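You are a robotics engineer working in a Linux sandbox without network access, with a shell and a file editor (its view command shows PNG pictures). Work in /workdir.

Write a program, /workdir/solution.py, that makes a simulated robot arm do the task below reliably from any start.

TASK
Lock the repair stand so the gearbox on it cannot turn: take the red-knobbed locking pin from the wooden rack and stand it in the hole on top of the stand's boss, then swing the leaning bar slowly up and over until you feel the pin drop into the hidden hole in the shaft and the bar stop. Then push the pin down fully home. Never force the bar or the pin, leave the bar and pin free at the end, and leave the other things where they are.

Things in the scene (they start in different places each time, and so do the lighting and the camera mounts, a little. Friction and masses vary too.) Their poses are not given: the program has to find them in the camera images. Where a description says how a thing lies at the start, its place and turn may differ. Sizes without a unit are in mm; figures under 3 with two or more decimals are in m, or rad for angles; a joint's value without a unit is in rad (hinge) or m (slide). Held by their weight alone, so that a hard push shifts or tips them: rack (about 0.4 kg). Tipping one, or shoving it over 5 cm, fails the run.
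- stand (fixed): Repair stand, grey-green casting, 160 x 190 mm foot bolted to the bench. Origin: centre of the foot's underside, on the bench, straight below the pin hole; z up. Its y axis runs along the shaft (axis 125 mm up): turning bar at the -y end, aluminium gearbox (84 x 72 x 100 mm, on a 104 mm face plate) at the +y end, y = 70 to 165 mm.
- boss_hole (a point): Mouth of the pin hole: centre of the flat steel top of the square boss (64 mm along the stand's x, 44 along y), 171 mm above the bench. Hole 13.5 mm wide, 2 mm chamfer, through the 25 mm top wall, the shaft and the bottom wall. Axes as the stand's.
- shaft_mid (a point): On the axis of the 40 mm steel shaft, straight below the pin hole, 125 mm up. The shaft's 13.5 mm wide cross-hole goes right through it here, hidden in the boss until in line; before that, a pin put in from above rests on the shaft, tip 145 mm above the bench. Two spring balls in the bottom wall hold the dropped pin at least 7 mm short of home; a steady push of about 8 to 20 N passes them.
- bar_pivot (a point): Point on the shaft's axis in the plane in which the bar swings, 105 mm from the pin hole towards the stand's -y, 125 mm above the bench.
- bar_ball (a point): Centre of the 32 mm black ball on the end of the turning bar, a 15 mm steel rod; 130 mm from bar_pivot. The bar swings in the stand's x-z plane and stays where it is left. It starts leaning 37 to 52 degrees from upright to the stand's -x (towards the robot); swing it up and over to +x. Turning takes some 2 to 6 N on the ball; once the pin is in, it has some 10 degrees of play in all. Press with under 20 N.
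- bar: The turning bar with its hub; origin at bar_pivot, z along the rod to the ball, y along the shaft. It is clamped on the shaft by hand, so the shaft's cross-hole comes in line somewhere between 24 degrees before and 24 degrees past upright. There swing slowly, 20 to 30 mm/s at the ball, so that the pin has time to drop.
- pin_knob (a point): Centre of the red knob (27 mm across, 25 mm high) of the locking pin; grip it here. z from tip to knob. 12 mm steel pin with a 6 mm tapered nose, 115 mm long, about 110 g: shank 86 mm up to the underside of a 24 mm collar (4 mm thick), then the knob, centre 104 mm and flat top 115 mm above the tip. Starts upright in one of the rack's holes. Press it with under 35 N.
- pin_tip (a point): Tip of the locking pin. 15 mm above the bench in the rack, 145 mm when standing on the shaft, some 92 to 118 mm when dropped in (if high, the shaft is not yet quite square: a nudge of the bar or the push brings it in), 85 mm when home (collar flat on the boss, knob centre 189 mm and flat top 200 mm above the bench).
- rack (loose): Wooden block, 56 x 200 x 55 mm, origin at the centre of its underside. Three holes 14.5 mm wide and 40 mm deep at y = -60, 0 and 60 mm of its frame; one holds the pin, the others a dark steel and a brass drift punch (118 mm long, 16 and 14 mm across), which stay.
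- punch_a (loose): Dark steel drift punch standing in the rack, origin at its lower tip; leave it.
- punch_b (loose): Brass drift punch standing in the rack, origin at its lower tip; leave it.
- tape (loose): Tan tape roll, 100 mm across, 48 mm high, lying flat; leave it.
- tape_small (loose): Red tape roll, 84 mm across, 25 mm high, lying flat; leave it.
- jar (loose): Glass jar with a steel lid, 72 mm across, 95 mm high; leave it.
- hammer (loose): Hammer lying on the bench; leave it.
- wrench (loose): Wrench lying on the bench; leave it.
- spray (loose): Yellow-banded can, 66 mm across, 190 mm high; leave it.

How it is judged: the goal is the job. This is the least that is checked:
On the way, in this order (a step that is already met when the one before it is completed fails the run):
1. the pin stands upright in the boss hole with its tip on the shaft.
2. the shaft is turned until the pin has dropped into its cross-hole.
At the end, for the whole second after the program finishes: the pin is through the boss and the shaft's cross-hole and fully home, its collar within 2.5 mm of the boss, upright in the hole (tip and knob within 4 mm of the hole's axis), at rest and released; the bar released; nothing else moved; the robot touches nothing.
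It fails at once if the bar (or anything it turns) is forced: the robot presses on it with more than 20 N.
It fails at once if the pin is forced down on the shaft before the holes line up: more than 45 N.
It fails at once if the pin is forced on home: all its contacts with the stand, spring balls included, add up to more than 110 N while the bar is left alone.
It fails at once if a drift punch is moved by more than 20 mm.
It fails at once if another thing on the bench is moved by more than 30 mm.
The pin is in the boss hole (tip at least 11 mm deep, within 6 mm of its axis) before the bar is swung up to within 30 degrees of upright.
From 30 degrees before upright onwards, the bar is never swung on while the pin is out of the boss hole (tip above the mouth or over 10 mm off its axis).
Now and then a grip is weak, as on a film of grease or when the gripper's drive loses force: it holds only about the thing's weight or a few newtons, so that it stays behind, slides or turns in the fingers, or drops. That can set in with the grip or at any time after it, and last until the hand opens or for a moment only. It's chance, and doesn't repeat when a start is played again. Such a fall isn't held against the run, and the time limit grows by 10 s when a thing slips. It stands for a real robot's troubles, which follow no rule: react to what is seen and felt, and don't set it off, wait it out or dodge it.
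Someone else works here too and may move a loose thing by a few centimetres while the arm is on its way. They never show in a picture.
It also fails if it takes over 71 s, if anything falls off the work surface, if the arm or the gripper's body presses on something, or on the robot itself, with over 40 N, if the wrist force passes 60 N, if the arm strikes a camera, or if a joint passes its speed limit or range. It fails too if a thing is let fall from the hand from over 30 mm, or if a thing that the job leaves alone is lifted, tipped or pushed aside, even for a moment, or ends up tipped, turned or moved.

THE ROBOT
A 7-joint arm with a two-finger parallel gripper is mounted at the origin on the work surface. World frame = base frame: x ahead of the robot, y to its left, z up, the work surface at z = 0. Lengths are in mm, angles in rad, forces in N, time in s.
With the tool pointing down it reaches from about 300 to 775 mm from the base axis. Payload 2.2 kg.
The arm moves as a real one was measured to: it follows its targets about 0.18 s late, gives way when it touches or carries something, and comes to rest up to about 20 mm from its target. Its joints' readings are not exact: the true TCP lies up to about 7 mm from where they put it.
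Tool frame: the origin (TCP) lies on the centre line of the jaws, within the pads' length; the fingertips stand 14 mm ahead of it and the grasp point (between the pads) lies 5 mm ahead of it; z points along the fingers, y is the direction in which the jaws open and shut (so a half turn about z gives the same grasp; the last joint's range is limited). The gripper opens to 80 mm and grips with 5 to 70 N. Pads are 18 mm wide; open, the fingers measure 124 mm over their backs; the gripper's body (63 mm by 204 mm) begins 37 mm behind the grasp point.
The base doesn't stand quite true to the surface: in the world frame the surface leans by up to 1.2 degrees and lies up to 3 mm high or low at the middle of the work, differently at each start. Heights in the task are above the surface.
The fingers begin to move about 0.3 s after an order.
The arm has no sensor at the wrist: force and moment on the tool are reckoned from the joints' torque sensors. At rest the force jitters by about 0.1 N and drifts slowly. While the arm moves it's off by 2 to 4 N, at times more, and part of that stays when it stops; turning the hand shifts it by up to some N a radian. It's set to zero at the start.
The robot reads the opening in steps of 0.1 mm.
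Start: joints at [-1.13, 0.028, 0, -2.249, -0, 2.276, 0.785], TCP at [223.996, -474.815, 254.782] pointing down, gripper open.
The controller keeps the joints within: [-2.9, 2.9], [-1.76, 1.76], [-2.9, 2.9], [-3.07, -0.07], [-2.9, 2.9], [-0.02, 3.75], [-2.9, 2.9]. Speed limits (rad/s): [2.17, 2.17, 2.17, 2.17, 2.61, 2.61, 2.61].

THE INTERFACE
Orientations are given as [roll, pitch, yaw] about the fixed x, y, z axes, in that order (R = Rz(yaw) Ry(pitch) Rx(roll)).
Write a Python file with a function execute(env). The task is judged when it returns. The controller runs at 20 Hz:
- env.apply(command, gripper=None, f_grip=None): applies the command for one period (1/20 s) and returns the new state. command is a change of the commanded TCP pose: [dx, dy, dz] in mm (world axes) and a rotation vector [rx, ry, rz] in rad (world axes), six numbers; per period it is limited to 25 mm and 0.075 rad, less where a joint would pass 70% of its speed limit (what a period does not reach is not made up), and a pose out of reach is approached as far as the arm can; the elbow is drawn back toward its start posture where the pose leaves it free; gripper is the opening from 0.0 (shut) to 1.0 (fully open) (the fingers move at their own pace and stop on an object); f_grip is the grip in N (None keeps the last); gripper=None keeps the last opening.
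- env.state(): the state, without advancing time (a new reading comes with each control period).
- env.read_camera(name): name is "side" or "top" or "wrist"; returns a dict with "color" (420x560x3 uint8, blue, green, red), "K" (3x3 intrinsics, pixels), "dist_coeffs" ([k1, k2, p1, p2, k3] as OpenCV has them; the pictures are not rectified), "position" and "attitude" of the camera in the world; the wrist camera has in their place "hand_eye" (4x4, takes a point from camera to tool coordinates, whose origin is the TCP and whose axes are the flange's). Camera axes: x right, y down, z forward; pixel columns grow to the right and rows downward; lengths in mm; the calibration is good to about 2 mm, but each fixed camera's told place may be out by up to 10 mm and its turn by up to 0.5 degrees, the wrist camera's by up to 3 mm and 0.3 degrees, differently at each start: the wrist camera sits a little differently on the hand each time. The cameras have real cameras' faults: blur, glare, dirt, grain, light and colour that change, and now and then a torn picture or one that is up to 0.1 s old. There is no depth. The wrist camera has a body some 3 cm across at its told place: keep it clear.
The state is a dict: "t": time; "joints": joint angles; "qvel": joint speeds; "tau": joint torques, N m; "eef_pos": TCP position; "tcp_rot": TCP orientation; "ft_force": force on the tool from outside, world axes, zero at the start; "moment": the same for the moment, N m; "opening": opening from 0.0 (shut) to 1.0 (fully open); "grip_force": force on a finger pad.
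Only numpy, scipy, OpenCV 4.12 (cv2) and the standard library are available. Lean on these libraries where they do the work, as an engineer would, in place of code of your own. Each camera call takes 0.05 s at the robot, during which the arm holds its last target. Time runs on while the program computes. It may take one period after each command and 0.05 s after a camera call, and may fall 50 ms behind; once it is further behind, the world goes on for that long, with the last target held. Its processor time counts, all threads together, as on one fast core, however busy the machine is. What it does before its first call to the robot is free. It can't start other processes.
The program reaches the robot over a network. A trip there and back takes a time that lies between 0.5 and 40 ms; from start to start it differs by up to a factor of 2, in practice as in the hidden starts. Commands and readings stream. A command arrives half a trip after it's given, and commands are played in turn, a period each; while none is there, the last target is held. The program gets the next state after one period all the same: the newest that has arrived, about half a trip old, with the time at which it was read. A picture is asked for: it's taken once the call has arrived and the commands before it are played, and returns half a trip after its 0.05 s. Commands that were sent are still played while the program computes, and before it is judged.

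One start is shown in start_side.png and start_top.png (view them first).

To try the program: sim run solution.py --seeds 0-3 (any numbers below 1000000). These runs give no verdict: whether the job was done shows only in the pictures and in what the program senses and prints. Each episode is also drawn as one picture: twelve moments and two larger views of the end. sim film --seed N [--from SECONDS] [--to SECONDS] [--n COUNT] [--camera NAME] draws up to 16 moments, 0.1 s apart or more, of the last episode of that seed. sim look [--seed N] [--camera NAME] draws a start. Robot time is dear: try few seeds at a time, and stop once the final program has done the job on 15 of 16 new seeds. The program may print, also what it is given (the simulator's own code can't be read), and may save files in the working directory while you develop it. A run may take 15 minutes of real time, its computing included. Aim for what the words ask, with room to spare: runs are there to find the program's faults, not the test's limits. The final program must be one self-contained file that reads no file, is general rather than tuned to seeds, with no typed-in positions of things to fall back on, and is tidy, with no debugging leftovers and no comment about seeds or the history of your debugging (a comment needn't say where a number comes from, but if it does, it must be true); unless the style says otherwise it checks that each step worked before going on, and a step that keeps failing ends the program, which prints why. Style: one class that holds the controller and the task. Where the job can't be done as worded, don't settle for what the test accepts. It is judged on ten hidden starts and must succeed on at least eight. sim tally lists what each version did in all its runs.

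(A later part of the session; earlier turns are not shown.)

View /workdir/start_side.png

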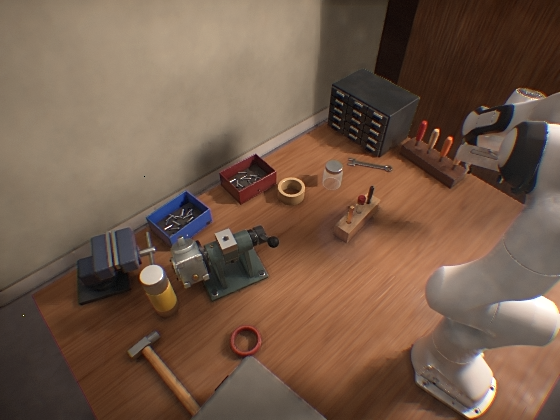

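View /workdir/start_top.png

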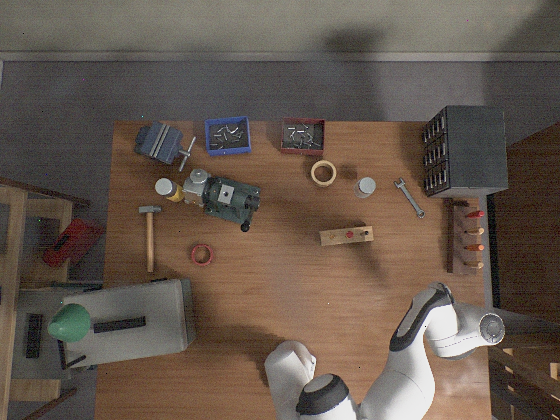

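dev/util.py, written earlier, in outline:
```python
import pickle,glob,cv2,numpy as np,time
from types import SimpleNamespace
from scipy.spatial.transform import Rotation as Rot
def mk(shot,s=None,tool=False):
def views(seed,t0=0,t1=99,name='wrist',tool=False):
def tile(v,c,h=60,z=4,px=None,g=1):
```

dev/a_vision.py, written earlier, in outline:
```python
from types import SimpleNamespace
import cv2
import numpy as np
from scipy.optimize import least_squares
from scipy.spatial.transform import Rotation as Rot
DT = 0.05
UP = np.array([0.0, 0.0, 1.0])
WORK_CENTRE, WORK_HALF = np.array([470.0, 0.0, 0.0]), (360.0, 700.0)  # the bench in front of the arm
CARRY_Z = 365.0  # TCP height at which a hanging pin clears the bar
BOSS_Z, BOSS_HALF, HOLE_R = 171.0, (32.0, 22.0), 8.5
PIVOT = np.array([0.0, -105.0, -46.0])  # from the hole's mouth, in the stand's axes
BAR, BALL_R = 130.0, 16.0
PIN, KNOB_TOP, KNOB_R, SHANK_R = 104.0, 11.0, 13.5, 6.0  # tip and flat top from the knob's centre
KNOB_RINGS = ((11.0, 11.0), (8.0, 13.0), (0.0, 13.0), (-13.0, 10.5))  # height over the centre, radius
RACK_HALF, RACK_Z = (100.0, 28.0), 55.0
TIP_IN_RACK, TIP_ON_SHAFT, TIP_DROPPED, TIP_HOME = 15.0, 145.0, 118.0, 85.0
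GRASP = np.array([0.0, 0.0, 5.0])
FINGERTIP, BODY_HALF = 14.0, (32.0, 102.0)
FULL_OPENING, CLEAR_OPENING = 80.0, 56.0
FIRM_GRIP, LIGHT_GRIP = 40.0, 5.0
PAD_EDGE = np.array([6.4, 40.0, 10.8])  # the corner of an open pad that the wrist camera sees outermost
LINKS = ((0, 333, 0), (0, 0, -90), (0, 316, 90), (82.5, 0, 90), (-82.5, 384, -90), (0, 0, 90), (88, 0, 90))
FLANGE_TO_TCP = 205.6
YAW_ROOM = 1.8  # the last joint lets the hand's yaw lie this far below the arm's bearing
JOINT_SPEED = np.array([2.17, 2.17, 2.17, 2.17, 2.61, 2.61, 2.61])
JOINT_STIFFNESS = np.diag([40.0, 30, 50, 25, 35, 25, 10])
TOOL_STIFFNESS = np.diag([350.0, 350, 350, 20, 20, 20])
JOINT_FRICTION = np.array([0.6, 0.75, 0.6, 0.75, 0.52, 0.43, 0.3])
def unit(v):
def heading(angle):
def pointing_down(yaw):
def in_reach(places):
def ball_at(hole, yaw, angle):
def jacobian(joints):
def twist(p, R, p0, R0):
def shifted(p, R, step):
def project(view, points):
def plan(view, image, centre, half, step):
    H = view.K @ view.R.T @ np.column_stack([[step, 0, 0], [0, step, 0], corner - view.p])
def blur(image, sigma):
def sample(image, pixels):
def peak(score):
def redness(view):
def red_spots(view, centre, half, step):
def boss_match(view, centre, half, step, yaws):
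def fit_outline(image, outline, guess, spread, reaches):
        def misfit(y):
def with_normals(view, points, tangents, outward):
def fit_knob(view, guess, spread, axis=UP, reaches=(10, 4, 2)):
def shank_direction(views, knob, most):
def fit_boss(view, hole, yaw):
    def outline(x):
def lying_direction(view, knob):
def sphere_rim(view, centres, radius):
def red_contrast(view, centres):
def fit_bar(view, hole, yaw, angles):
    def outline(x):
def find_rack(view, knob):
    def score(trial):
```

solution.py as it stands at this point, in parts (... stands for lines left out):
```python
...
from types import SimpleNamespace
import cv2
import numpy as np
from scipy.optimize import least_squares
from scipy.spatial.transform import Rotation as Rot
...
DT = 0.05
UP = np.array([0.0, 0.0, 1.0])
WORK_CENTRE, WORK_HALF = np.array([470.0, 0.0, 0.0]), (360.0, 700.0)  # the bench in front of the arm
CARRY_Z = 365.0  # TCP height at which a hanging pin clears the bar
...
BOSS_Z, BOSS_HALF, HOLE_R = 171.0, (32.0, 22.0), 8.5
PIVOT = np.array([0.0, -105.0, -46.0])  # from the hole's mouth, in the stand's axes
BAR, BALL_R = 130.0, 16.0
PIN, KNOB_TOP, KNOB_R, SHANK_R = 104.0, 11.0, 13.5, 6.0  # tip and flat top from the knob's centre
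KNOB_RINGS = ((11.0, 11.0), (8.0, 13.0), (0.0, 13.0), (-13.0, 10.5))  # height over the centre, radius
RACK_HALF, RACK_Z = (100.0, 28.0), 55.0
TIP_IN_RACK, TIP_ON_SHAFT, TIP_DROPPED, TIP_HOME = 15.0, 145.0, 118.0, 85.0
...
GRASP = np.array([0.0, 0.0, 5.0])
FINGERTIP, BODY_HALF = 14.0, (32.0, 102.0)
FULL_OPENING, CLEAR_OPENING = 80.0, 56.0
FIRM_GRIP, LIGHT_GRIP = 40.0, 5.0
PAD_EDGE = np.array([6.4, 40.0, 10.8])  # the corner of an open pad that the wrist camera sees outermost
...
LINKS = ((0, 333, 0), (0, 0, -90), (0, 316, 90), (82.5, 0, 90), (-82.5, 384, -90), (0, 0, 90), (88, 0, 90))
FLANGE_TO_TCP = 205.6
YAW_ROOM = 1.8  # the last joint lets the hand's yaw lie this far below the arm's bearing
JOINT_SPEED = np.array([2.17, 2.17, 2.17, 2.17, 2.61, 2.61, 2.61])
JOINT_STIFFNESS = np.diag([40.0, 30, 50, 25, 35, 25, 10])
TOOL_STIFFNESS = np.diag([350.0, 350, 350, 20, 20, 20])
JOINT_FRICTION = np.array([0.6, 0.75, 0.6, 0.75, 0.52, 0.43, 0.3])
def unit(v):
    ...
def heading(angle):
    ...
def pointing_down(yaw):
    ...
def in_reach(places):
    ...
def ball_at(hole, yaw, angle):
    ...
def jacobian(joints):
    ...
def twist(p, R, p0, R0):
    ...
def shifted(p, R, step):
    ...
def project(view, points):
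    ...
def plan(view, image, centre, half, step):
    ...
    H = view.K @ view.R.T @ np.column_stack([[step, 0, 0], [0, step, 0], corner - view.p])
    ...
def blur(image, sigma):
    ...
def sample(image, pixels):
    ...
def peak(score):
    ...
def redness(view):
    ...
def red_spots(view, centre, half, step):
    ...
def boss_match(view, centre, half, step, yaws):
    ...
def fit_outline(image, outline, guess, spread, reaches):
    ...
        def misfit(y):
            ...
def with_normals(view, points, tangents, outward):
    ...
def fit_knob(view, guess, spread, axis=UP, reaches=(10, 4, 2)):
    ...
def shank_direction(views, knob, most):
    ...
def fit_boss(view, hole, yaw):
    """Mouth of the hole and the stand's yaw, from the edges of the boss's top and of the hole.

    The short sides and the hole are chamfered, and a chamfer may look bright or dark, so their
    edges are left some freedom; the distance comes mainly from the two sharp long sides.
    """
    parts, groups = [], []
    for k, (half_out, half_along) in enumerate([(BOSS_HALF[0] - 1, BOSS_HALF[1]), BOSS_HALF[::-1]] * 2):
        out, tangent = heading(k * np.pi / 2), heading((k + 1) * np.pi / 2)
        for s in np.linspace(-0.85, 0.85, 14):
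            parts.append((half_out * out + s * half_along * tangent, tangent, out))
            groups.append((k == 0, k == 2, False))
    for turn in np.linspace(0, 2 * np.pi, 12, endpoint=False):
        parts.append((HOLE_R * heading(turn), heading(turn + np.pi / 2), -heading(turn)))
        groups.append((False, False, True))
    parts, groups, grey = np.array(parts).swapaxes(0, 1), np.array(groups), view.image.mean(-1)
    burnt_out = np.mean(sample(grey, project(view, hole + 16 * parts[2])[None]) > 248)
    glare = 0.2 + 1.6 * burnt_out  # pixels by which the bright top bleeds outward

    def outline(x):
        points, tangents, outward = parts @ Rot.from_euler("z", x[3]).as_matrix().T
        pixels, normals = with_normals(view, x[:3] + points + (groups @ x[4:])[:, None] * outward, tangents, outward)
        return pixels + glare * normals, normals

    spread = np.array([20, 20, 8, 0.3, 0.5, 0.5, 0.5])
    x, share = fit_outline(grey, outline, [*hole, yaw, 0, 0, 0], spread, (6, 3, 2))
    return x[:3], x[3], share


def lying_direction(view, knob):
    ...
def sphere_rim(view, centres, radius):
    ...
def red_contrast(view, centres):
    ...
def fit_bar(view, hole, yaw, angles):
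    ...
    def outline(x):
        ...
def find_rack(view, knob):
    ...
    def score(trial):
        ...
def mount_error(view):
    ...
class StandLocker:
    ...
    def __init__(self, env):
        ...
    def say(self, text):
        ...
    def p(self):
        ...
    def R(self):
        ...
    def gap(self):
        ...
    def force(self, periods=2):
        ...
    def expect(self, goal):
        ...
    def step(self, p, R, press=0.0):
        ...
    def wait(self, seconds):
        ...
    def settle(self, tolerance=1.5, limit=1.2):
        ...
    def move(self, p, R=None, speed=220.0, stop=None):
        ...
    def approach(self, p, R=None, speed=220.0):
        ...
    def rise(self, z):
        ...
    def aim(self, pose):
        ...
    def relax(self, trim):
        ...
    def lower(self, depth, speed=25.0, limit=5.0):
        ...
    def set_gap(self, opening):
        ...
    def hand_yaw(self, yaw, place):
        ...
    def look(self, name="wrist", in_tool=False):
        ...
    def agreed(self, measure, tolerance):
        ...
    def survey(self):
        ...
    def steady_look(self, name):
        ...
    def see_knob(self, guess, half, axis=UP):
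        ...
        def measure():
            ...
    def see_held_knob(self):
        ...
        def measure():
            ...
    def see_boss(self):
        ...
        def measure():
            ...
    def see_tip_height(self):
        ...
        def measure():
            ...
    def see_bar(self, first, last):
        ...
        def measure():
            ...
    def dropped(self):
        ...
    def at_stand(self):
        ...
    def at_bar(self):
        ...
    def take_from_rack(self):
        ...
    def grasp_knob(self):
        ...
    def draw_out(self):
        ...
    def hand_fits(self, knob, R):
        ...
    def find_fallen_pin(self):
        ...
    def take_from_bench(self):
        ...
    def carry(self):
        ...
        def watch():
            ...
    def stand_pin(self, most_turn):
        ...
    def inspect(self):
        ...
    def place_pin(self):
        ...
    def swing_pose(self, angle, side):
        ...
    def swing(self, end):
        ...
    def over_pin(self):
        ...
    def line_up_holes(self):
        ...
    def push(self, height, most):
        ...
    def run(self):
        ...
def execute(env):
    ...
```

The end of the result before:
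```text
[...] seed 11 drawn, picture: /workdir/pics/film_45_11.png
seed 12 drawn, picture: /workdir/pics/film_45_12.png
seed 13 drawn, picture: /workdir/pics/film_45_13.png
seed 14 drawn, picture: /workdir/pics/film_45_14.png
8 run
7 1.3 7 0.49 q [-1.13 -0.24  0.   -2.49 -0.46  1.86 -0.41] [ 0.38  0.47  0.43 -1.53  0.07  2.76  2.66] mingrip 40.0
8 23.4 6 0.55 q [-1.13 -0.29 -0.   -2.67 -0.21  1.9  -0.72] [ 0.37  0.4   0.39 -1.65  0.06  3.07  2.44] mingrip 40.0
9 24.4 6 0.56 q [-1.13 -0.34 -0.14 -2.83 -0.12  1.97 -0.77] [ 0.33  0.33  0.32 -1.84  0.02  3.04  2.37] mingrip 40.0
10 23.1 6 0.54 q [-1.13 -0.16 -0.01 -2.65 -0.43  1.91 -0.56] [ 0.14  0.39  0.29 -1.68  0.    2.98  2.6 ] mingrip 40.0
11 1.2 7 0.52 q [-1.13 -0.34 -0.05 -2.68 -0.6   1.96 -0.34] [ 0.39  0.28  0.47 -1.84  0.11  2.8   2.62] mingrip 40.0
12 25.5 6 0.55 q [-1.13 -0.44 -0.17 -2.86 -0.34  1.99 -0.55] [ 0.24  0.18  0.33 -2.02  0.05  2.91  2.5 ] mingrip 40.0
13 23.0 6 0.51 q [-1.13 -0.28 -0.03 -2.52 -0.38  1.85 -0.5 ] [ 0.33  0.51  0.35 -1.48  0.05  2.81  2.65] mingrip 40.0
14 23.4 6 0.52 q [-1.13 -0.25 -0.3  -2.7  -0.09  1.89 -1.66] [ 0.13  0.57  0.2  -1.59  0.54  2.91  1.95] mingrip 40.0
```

```bash
cd /workdir/dev; grep "^seed.*ran\|  knob \|  held\|  boss \[" out/last.txt | awk '/^seed/{printf "\n%s %s",$1,$2;next} NR%2==0{$1="";$2="";printf " |%s",$0}'; echo; cat > t6.py <<'E'
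from util import *
from a_vision import *
import a_vision as A
fo=A.fit_outline;last=[]
def spy(image,outline,*a):
    r=fo(image,outline,*a);last.append((outline(r[0])[0],r[0]));return r
A.fit_outline=spy
T=[]
# seed, time, rough hole, yaw, TCP z at home
C=((2,13.9,(613,172),-14,219.3-.8),(3,13.6,(606,129),3,216.7-.8),(4,12.9,(610,44),-14,220.3-.8),(5,12.3,(565,40),-8,216.7-.8),(6,12.7,(701,-5),-5,218.9-.8),(7,13.6,(616,254),-9,222.7),(8,13.0,(593,245),9,216.7),(9,13.4,(538,196),8,215.7),(10,12.9,(630,101),-11,218.6),(11,13.7,(567,222),-16,213.7),(12,13.0,(540,100),-12,217.2),(13,13.0,(626,223),-7,218),(14,13.0,(553,25),11,216.9))
for s,t,h,y,z in C:
    v=views(s,t-.2,t+.3)[0]
    m,pl=boss_match(v,np.r_[h,171.],(75,75),1.5,np.radians([y]))
    hh,yy,sh=fit_boss(v,pl[peak(m)[1:]],np.radians(y));print(s,last[-1][1],round(sh,2),'err %.1f'%(hh[2]-(z-43)))
    T.append(tile(v,last[-1][0].mean(0),60,4,last[-1][0]))
sheet(T[-8:])
E
python3 t6.py
```

View /workdir/dev/w.png

```text

seed 7: |  knob [ 363.6 -377.8 112. ] 0.38 0.85 |  knob [ 364.5 -377. 114.4] 0.40 0.88 |  held [-2.2 -0.3 5.7] 0.94 0.48 |  boss [616.3 253.3 182.9] -9.1 0.88 0.90 |  held [ 2.3 -0.1 1.7] 0.77 0.44 |  held [ 1.9 -0.4 2.7] 0.75 0.51
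seed 8: |  knob [ 393.1 -255.1 121.8] 0.39 1.00 |  knob [ 394.3 -253.6 123.3] 0.43 0.88 |  held [-3.9 -0.4 6.7] 0.83 0.50 |  boss [593.3 245.2 170.7] 9.6 0.90 0.93 |  held [-0.1 -0.1 3.3] 0.77 0.42 |  held [-0.6 -0.1 4. ] 0.83 0.47
seed 9: |  knob [ 501.4 -221.8 125.8] 0.33 0.90 |  knob [ 500.7 -223.3 130.2] 0.34 0.73 |  held [-2.1 0.1 7.5] 0.81 0.42 |  boss [537.1 198. 174.5] 9.6 0.89 0.97 |  held [-2.9 -0.2 9.6] 0.81 0.37 |  held [-3.6 -0.3 10.3] 0.71 0.41
seed 10: |  knob [ 549.7 -178.3 122.6] 0.37 0.96 |  knob [ 549.3 -177. 122.3] 0.42 0.88 |  held [-2.6 1.1 6.2] 0.79 0.48 |  boss [629.9 101.1 169.3] -12.1 0.89 0.90 |  held [ 1.4 -0.3 2.7] 0.79 0.42 |  held [ 2.3 -0. 1.5] 0.73 0.46
seed 11: |  knob [ 334.6 -401.9 120. ] 0.41 0.98 |  knob [ 335.5 -401.2 121.4] 0.42 0.96 |  held [-3.4 -0.1 6.5] 0.90 0.48 |  boss [568. 223.6 161.5] -16.1 0.87 0.93 |  held [-0.1 -0.7 4.1] 0.75 0.38 |  held [-1. -1.1 4.6] 0.81 0.43
seed 12: |  knob [ 415. -246.7 124. ] 0.34 0.96 |  knob [ 415.4 -245.8 124.3] 0.47 0.92 |  held [-3.3 0.7 6.1] 0.88 0.56 |  boss [541. 101.8 176.1] -10.7 0.89 0.99 |  held [-2.2 -1. 6.1] 0.62 0.53 |  held [-2. -0.8 5.6] 0.50 0.54 |  held [-2.1 -1. 6. ] 0.77 0.62
seed 13: |  knob [ 403. -235.8 127. ] 0.38 0.83 |  knob [ 403.1 -234.1 125.6] 0.40 0.88 |  held [-2.5 -0.9 7.8] 0.75 0.55 |  boss [626.8 224.2 166.7] -8.4 0.91 0.97 |  held [-1.1 -0.3 5.9] 0.56 0.48 |  held [-0.9 -0.2 5.3] 0.69 0.51
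seed 14: |  knob [ 590.7 -275.4 124.5] 0.37 0.96 |  knob [ 590.9 -274.6 125.9] 0.30 0.75 |  held [-1.7 -0.9 6.3] 0.83 0.52 |  boss [553.3 24.6 174.7] 12.7 0.85 0.96 |  held [-0.8 -0.4 5.3] 0.81 0.35 |  held [-1.6 -0.4 6.5] 0.83 0.39
2 [613.13 172.35 174.63  -0.24  -0.21   0.2   -0.1 ] 0.96 err -0.9
3 [606.54 128.93 175.56   0.05  -0.51  -0.31  -0.  ] 0.91 err 2.7
4 [609.68  44.57 174.75  -0.25  -0.25   0.04  -0.39] 0.91 err -1.8
5 [565.59  40.37 175.66  -0.14  -0.02  -0.5    0.3 ] 0.96 err 2.8
6 [701.33  -3.81 168.73  -0.08   0.03   0.18  -0.92] 0.91 err -6.4
7 [616.35 253.45 182.67  -0.16  -0.79   0.11   0.21] 0.9 err 3.0
8 [593.43 245.39 170.58   0.17  -0.06   0.13  -0.51] 0.9 err -3.1
9 [537.11 197.89 174.83   0.17   0.12  -0.06   0.33] 0.97 err 2.1
10 [629.53 100.33 171.72  -0.21  -0.15   0.09  -0.73] 0.91 err -3.9
11 [568.   223.72 161.22  -0.28   0.15   0.26  -1.19] 0.9 err -9.5
12 [540.95 101.85 175.74  -0.19   0.54   0.08   0.64] 0.96 err 1.5
13 [626.78 224.16 166.99  -0.14   0.14  -0.    -0.97] 0.97 err -8.0
14 [553.17  24.83 174.17   0.22   0.42   0.19   0.61] 0.97 err 0.3
```

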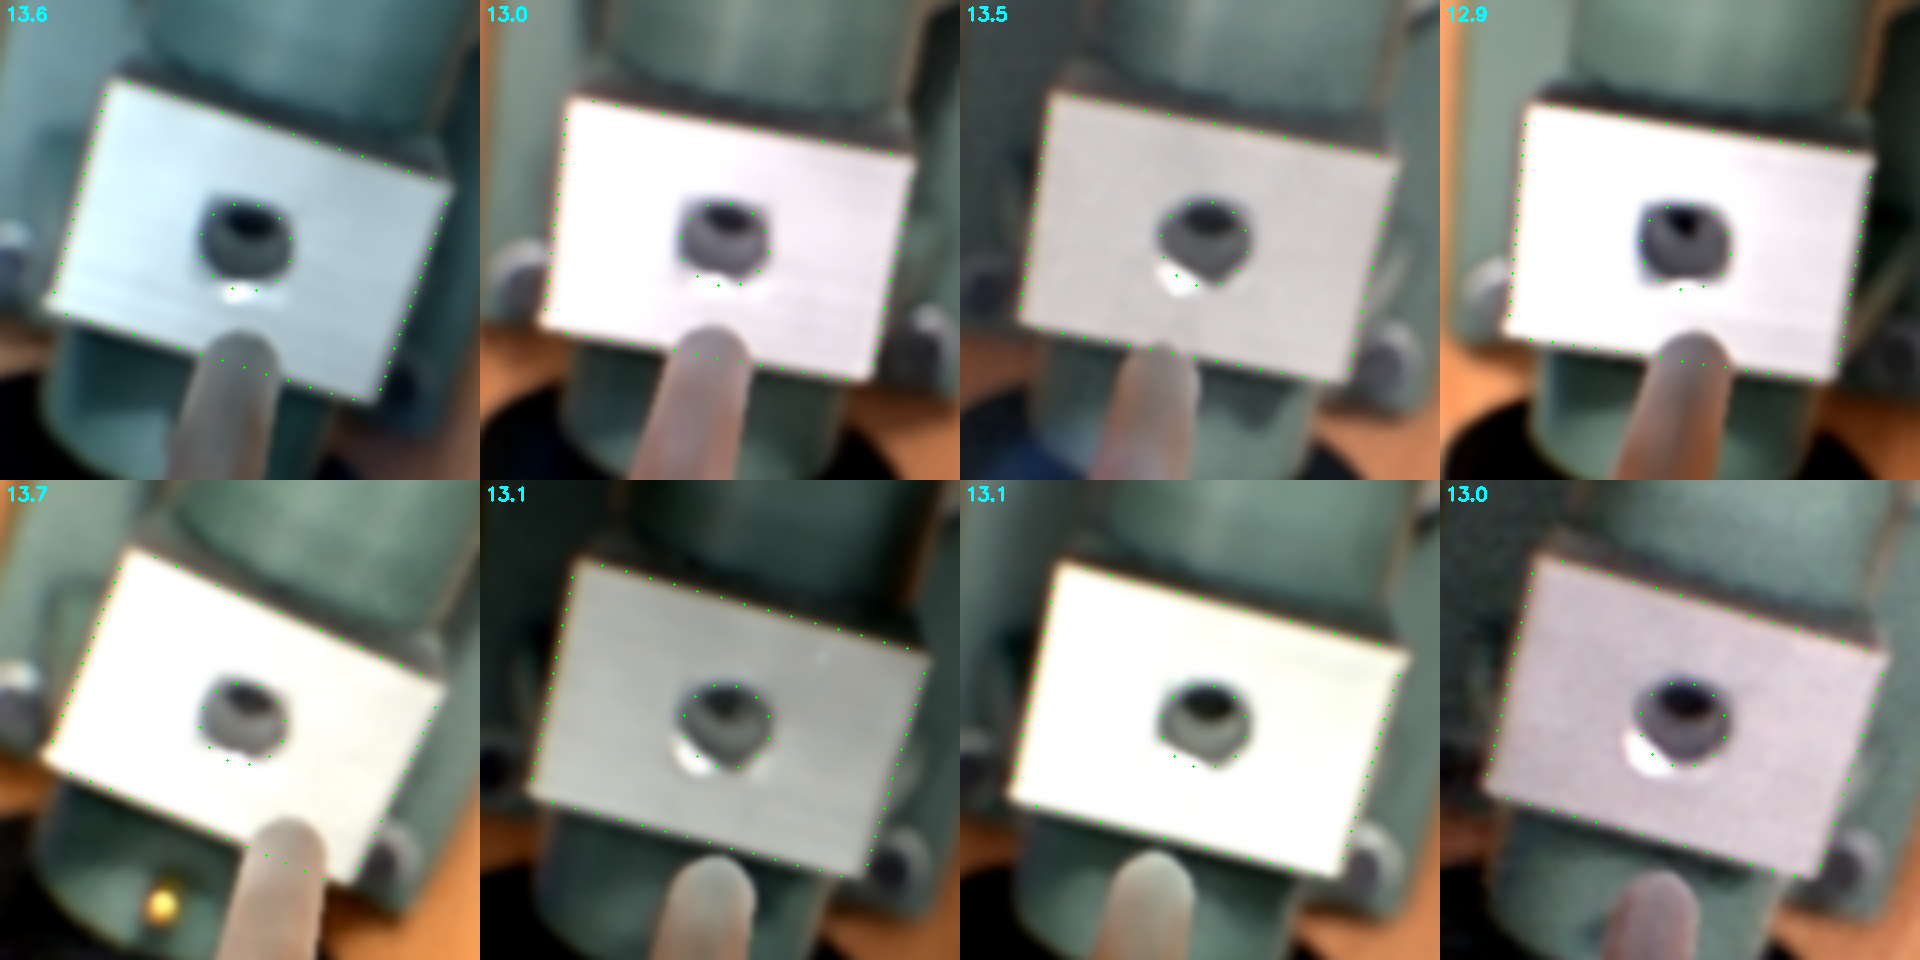

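```bash
cd /workdir/dev; cat > t8.py <<'E'
from util import *
import a_vision as A,inspect
from a_vision import *
C=((0,12.9,(640,51),-16,220.2),(1,14.1,(690,183),15,215.5),(2,13.9,(613,172),-14,219.3-.8),(3,13.6,(606,129),3,216.7-.8),(4,12.9,(610,44),-14,220.3-.8),(5,12.3,(565,40),-8,216.7-.8),(6,12.7,(701,-5),-5,218.9-.8),(7,13.6,(616,254),-9,222.7),(8,13.0,(593,245),9,216.7),(9,13.4,(538,196),8,215.7),(10,12.9,(630,101),-11,218.6),(11,13.7,(567,222),-16,213.7),(12,13.0,(540,100),-12,217.2),(13,13.0,(626,223),-7,218),(14,13.0,(553,25),11,216.9))
V=[]
for s,t,h,y,z in C:
    v=views(s,t-.2,t+.3)[0];m,pl=boss_match(v,np.r_[h,171.],(75,75),1.5,np.radians([y]));V.append((v,pl[peak(m)[1:]],np.radians(y),z-43))
pickle.dump(V,open('bossV.pkl','wb'))
src=inspect.getsource(A.fit_boss);np.set_printoptions(precision=1)
def test(name,s):
    g=dict(vars(A));exec(s,g);e=np.array([g['fit_boss'](v,h,y)[0][2]-z for v,h,y,z in V]);print(name,e,e.mean().round(1),e.std().round(1))
for a,b in ((.2,1.6),(.3,0),(.3,.5),(.4,.7)): test((a,b),src.replace("0.2 + 1.6",f"{a} + {b}"))
for hr in (8.2,8.5,8.75):
  for hs in (.1,.3):
    s=src.replace("HOLE_R",str(hr)).replace("x[4:]","x[4:7]").replace("pixels + glare *","pixels + (glare+x[7]) *").replace("0.2 + 1.6","0.3 + 0.5").replace("0.5, 0.5, 0.5]",f"0.5, 0.5, {hs},1.]").replace("0, 0, 0]","0, 0, 0, 0]")
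    test(('free',hr,hs),s)
E
python3 t8.py
```

```text
(0.2, 1.6) [ 0.1  1.4 -0.9  2.7 -1.8  2.8 -6.4  3.  -3.1  2.1 -3.9 -9.5  1.5 -8.   0.3] -1.3 3.9
(0.3, 0) [10.2  0.8  1.5  2.4  0.6  2.   3.8  2.4  1.6  1.4  1.7  2.3  0.8  3.1 -0.4] 2.3 2.4
(0.3, 0.5) [ 5.3  0.8  0.4  2.4 -0.2  2.   0.6  2.4  0.1  1.4 -0.3 -1.3  0.8 -0.6 -0.4] 0.9 1.6
(0.4, 0.7) [ 4.7  0.2 -0.9  2.1 -1.4  1.5 -1.3  1.6 -1.5  0.4 -1.6 -3.5  0.1 -2.8 -1.1] -0.2 2.0
('free', 8.2, 0.1) [-2.1  1.4  1.8  3.6  2.9  1.8  1.6  2.1  1.6  0.8  3.   1.9 -1.3  0.9 -2.2] 1.2 1.7
('free', 8.2, 0.3) [-2.1  1.4  1.1  3.3  1.6  1.2  1.2  1.9  1.2  0.6  2.7  1.3 -0.9  0.8 -2.1] 0.9 1.5
('free', 8.5, 0.1) [-0.6 -0.2 -0.5  2.4  1.1 -0.5  0.6  0.4  0.  -1.   1.1  0.  -2.9 -0.9 -4.5] -0.4 1.6
('free', 8.5, 0.3) [-0.6 -0.1 -0.7  1.6  0.7 -0.7 -0.1 -0.9 -0.2 -1.   1.  -0.2 -2.8 -1.2 -3.8] -0.6 1.3
('free', 8.75, 0.1) [-0.5 -2.3 -1.4  0.2 -0.1 -2.2 -0.9 -2.  -0.7 -2.4  0.1 -1.3 -4.6 -2.7 -5.7] -1.8 1.6
('free', 8.75, 0.3) [-0.8 -1.7 -1.7  0.2 -1.1 -2.2 -1.  -1.6 -0.5 -2.7 -0.5 -1.1 -4.1 -2.3 -4.8] -1.7 1.3
```

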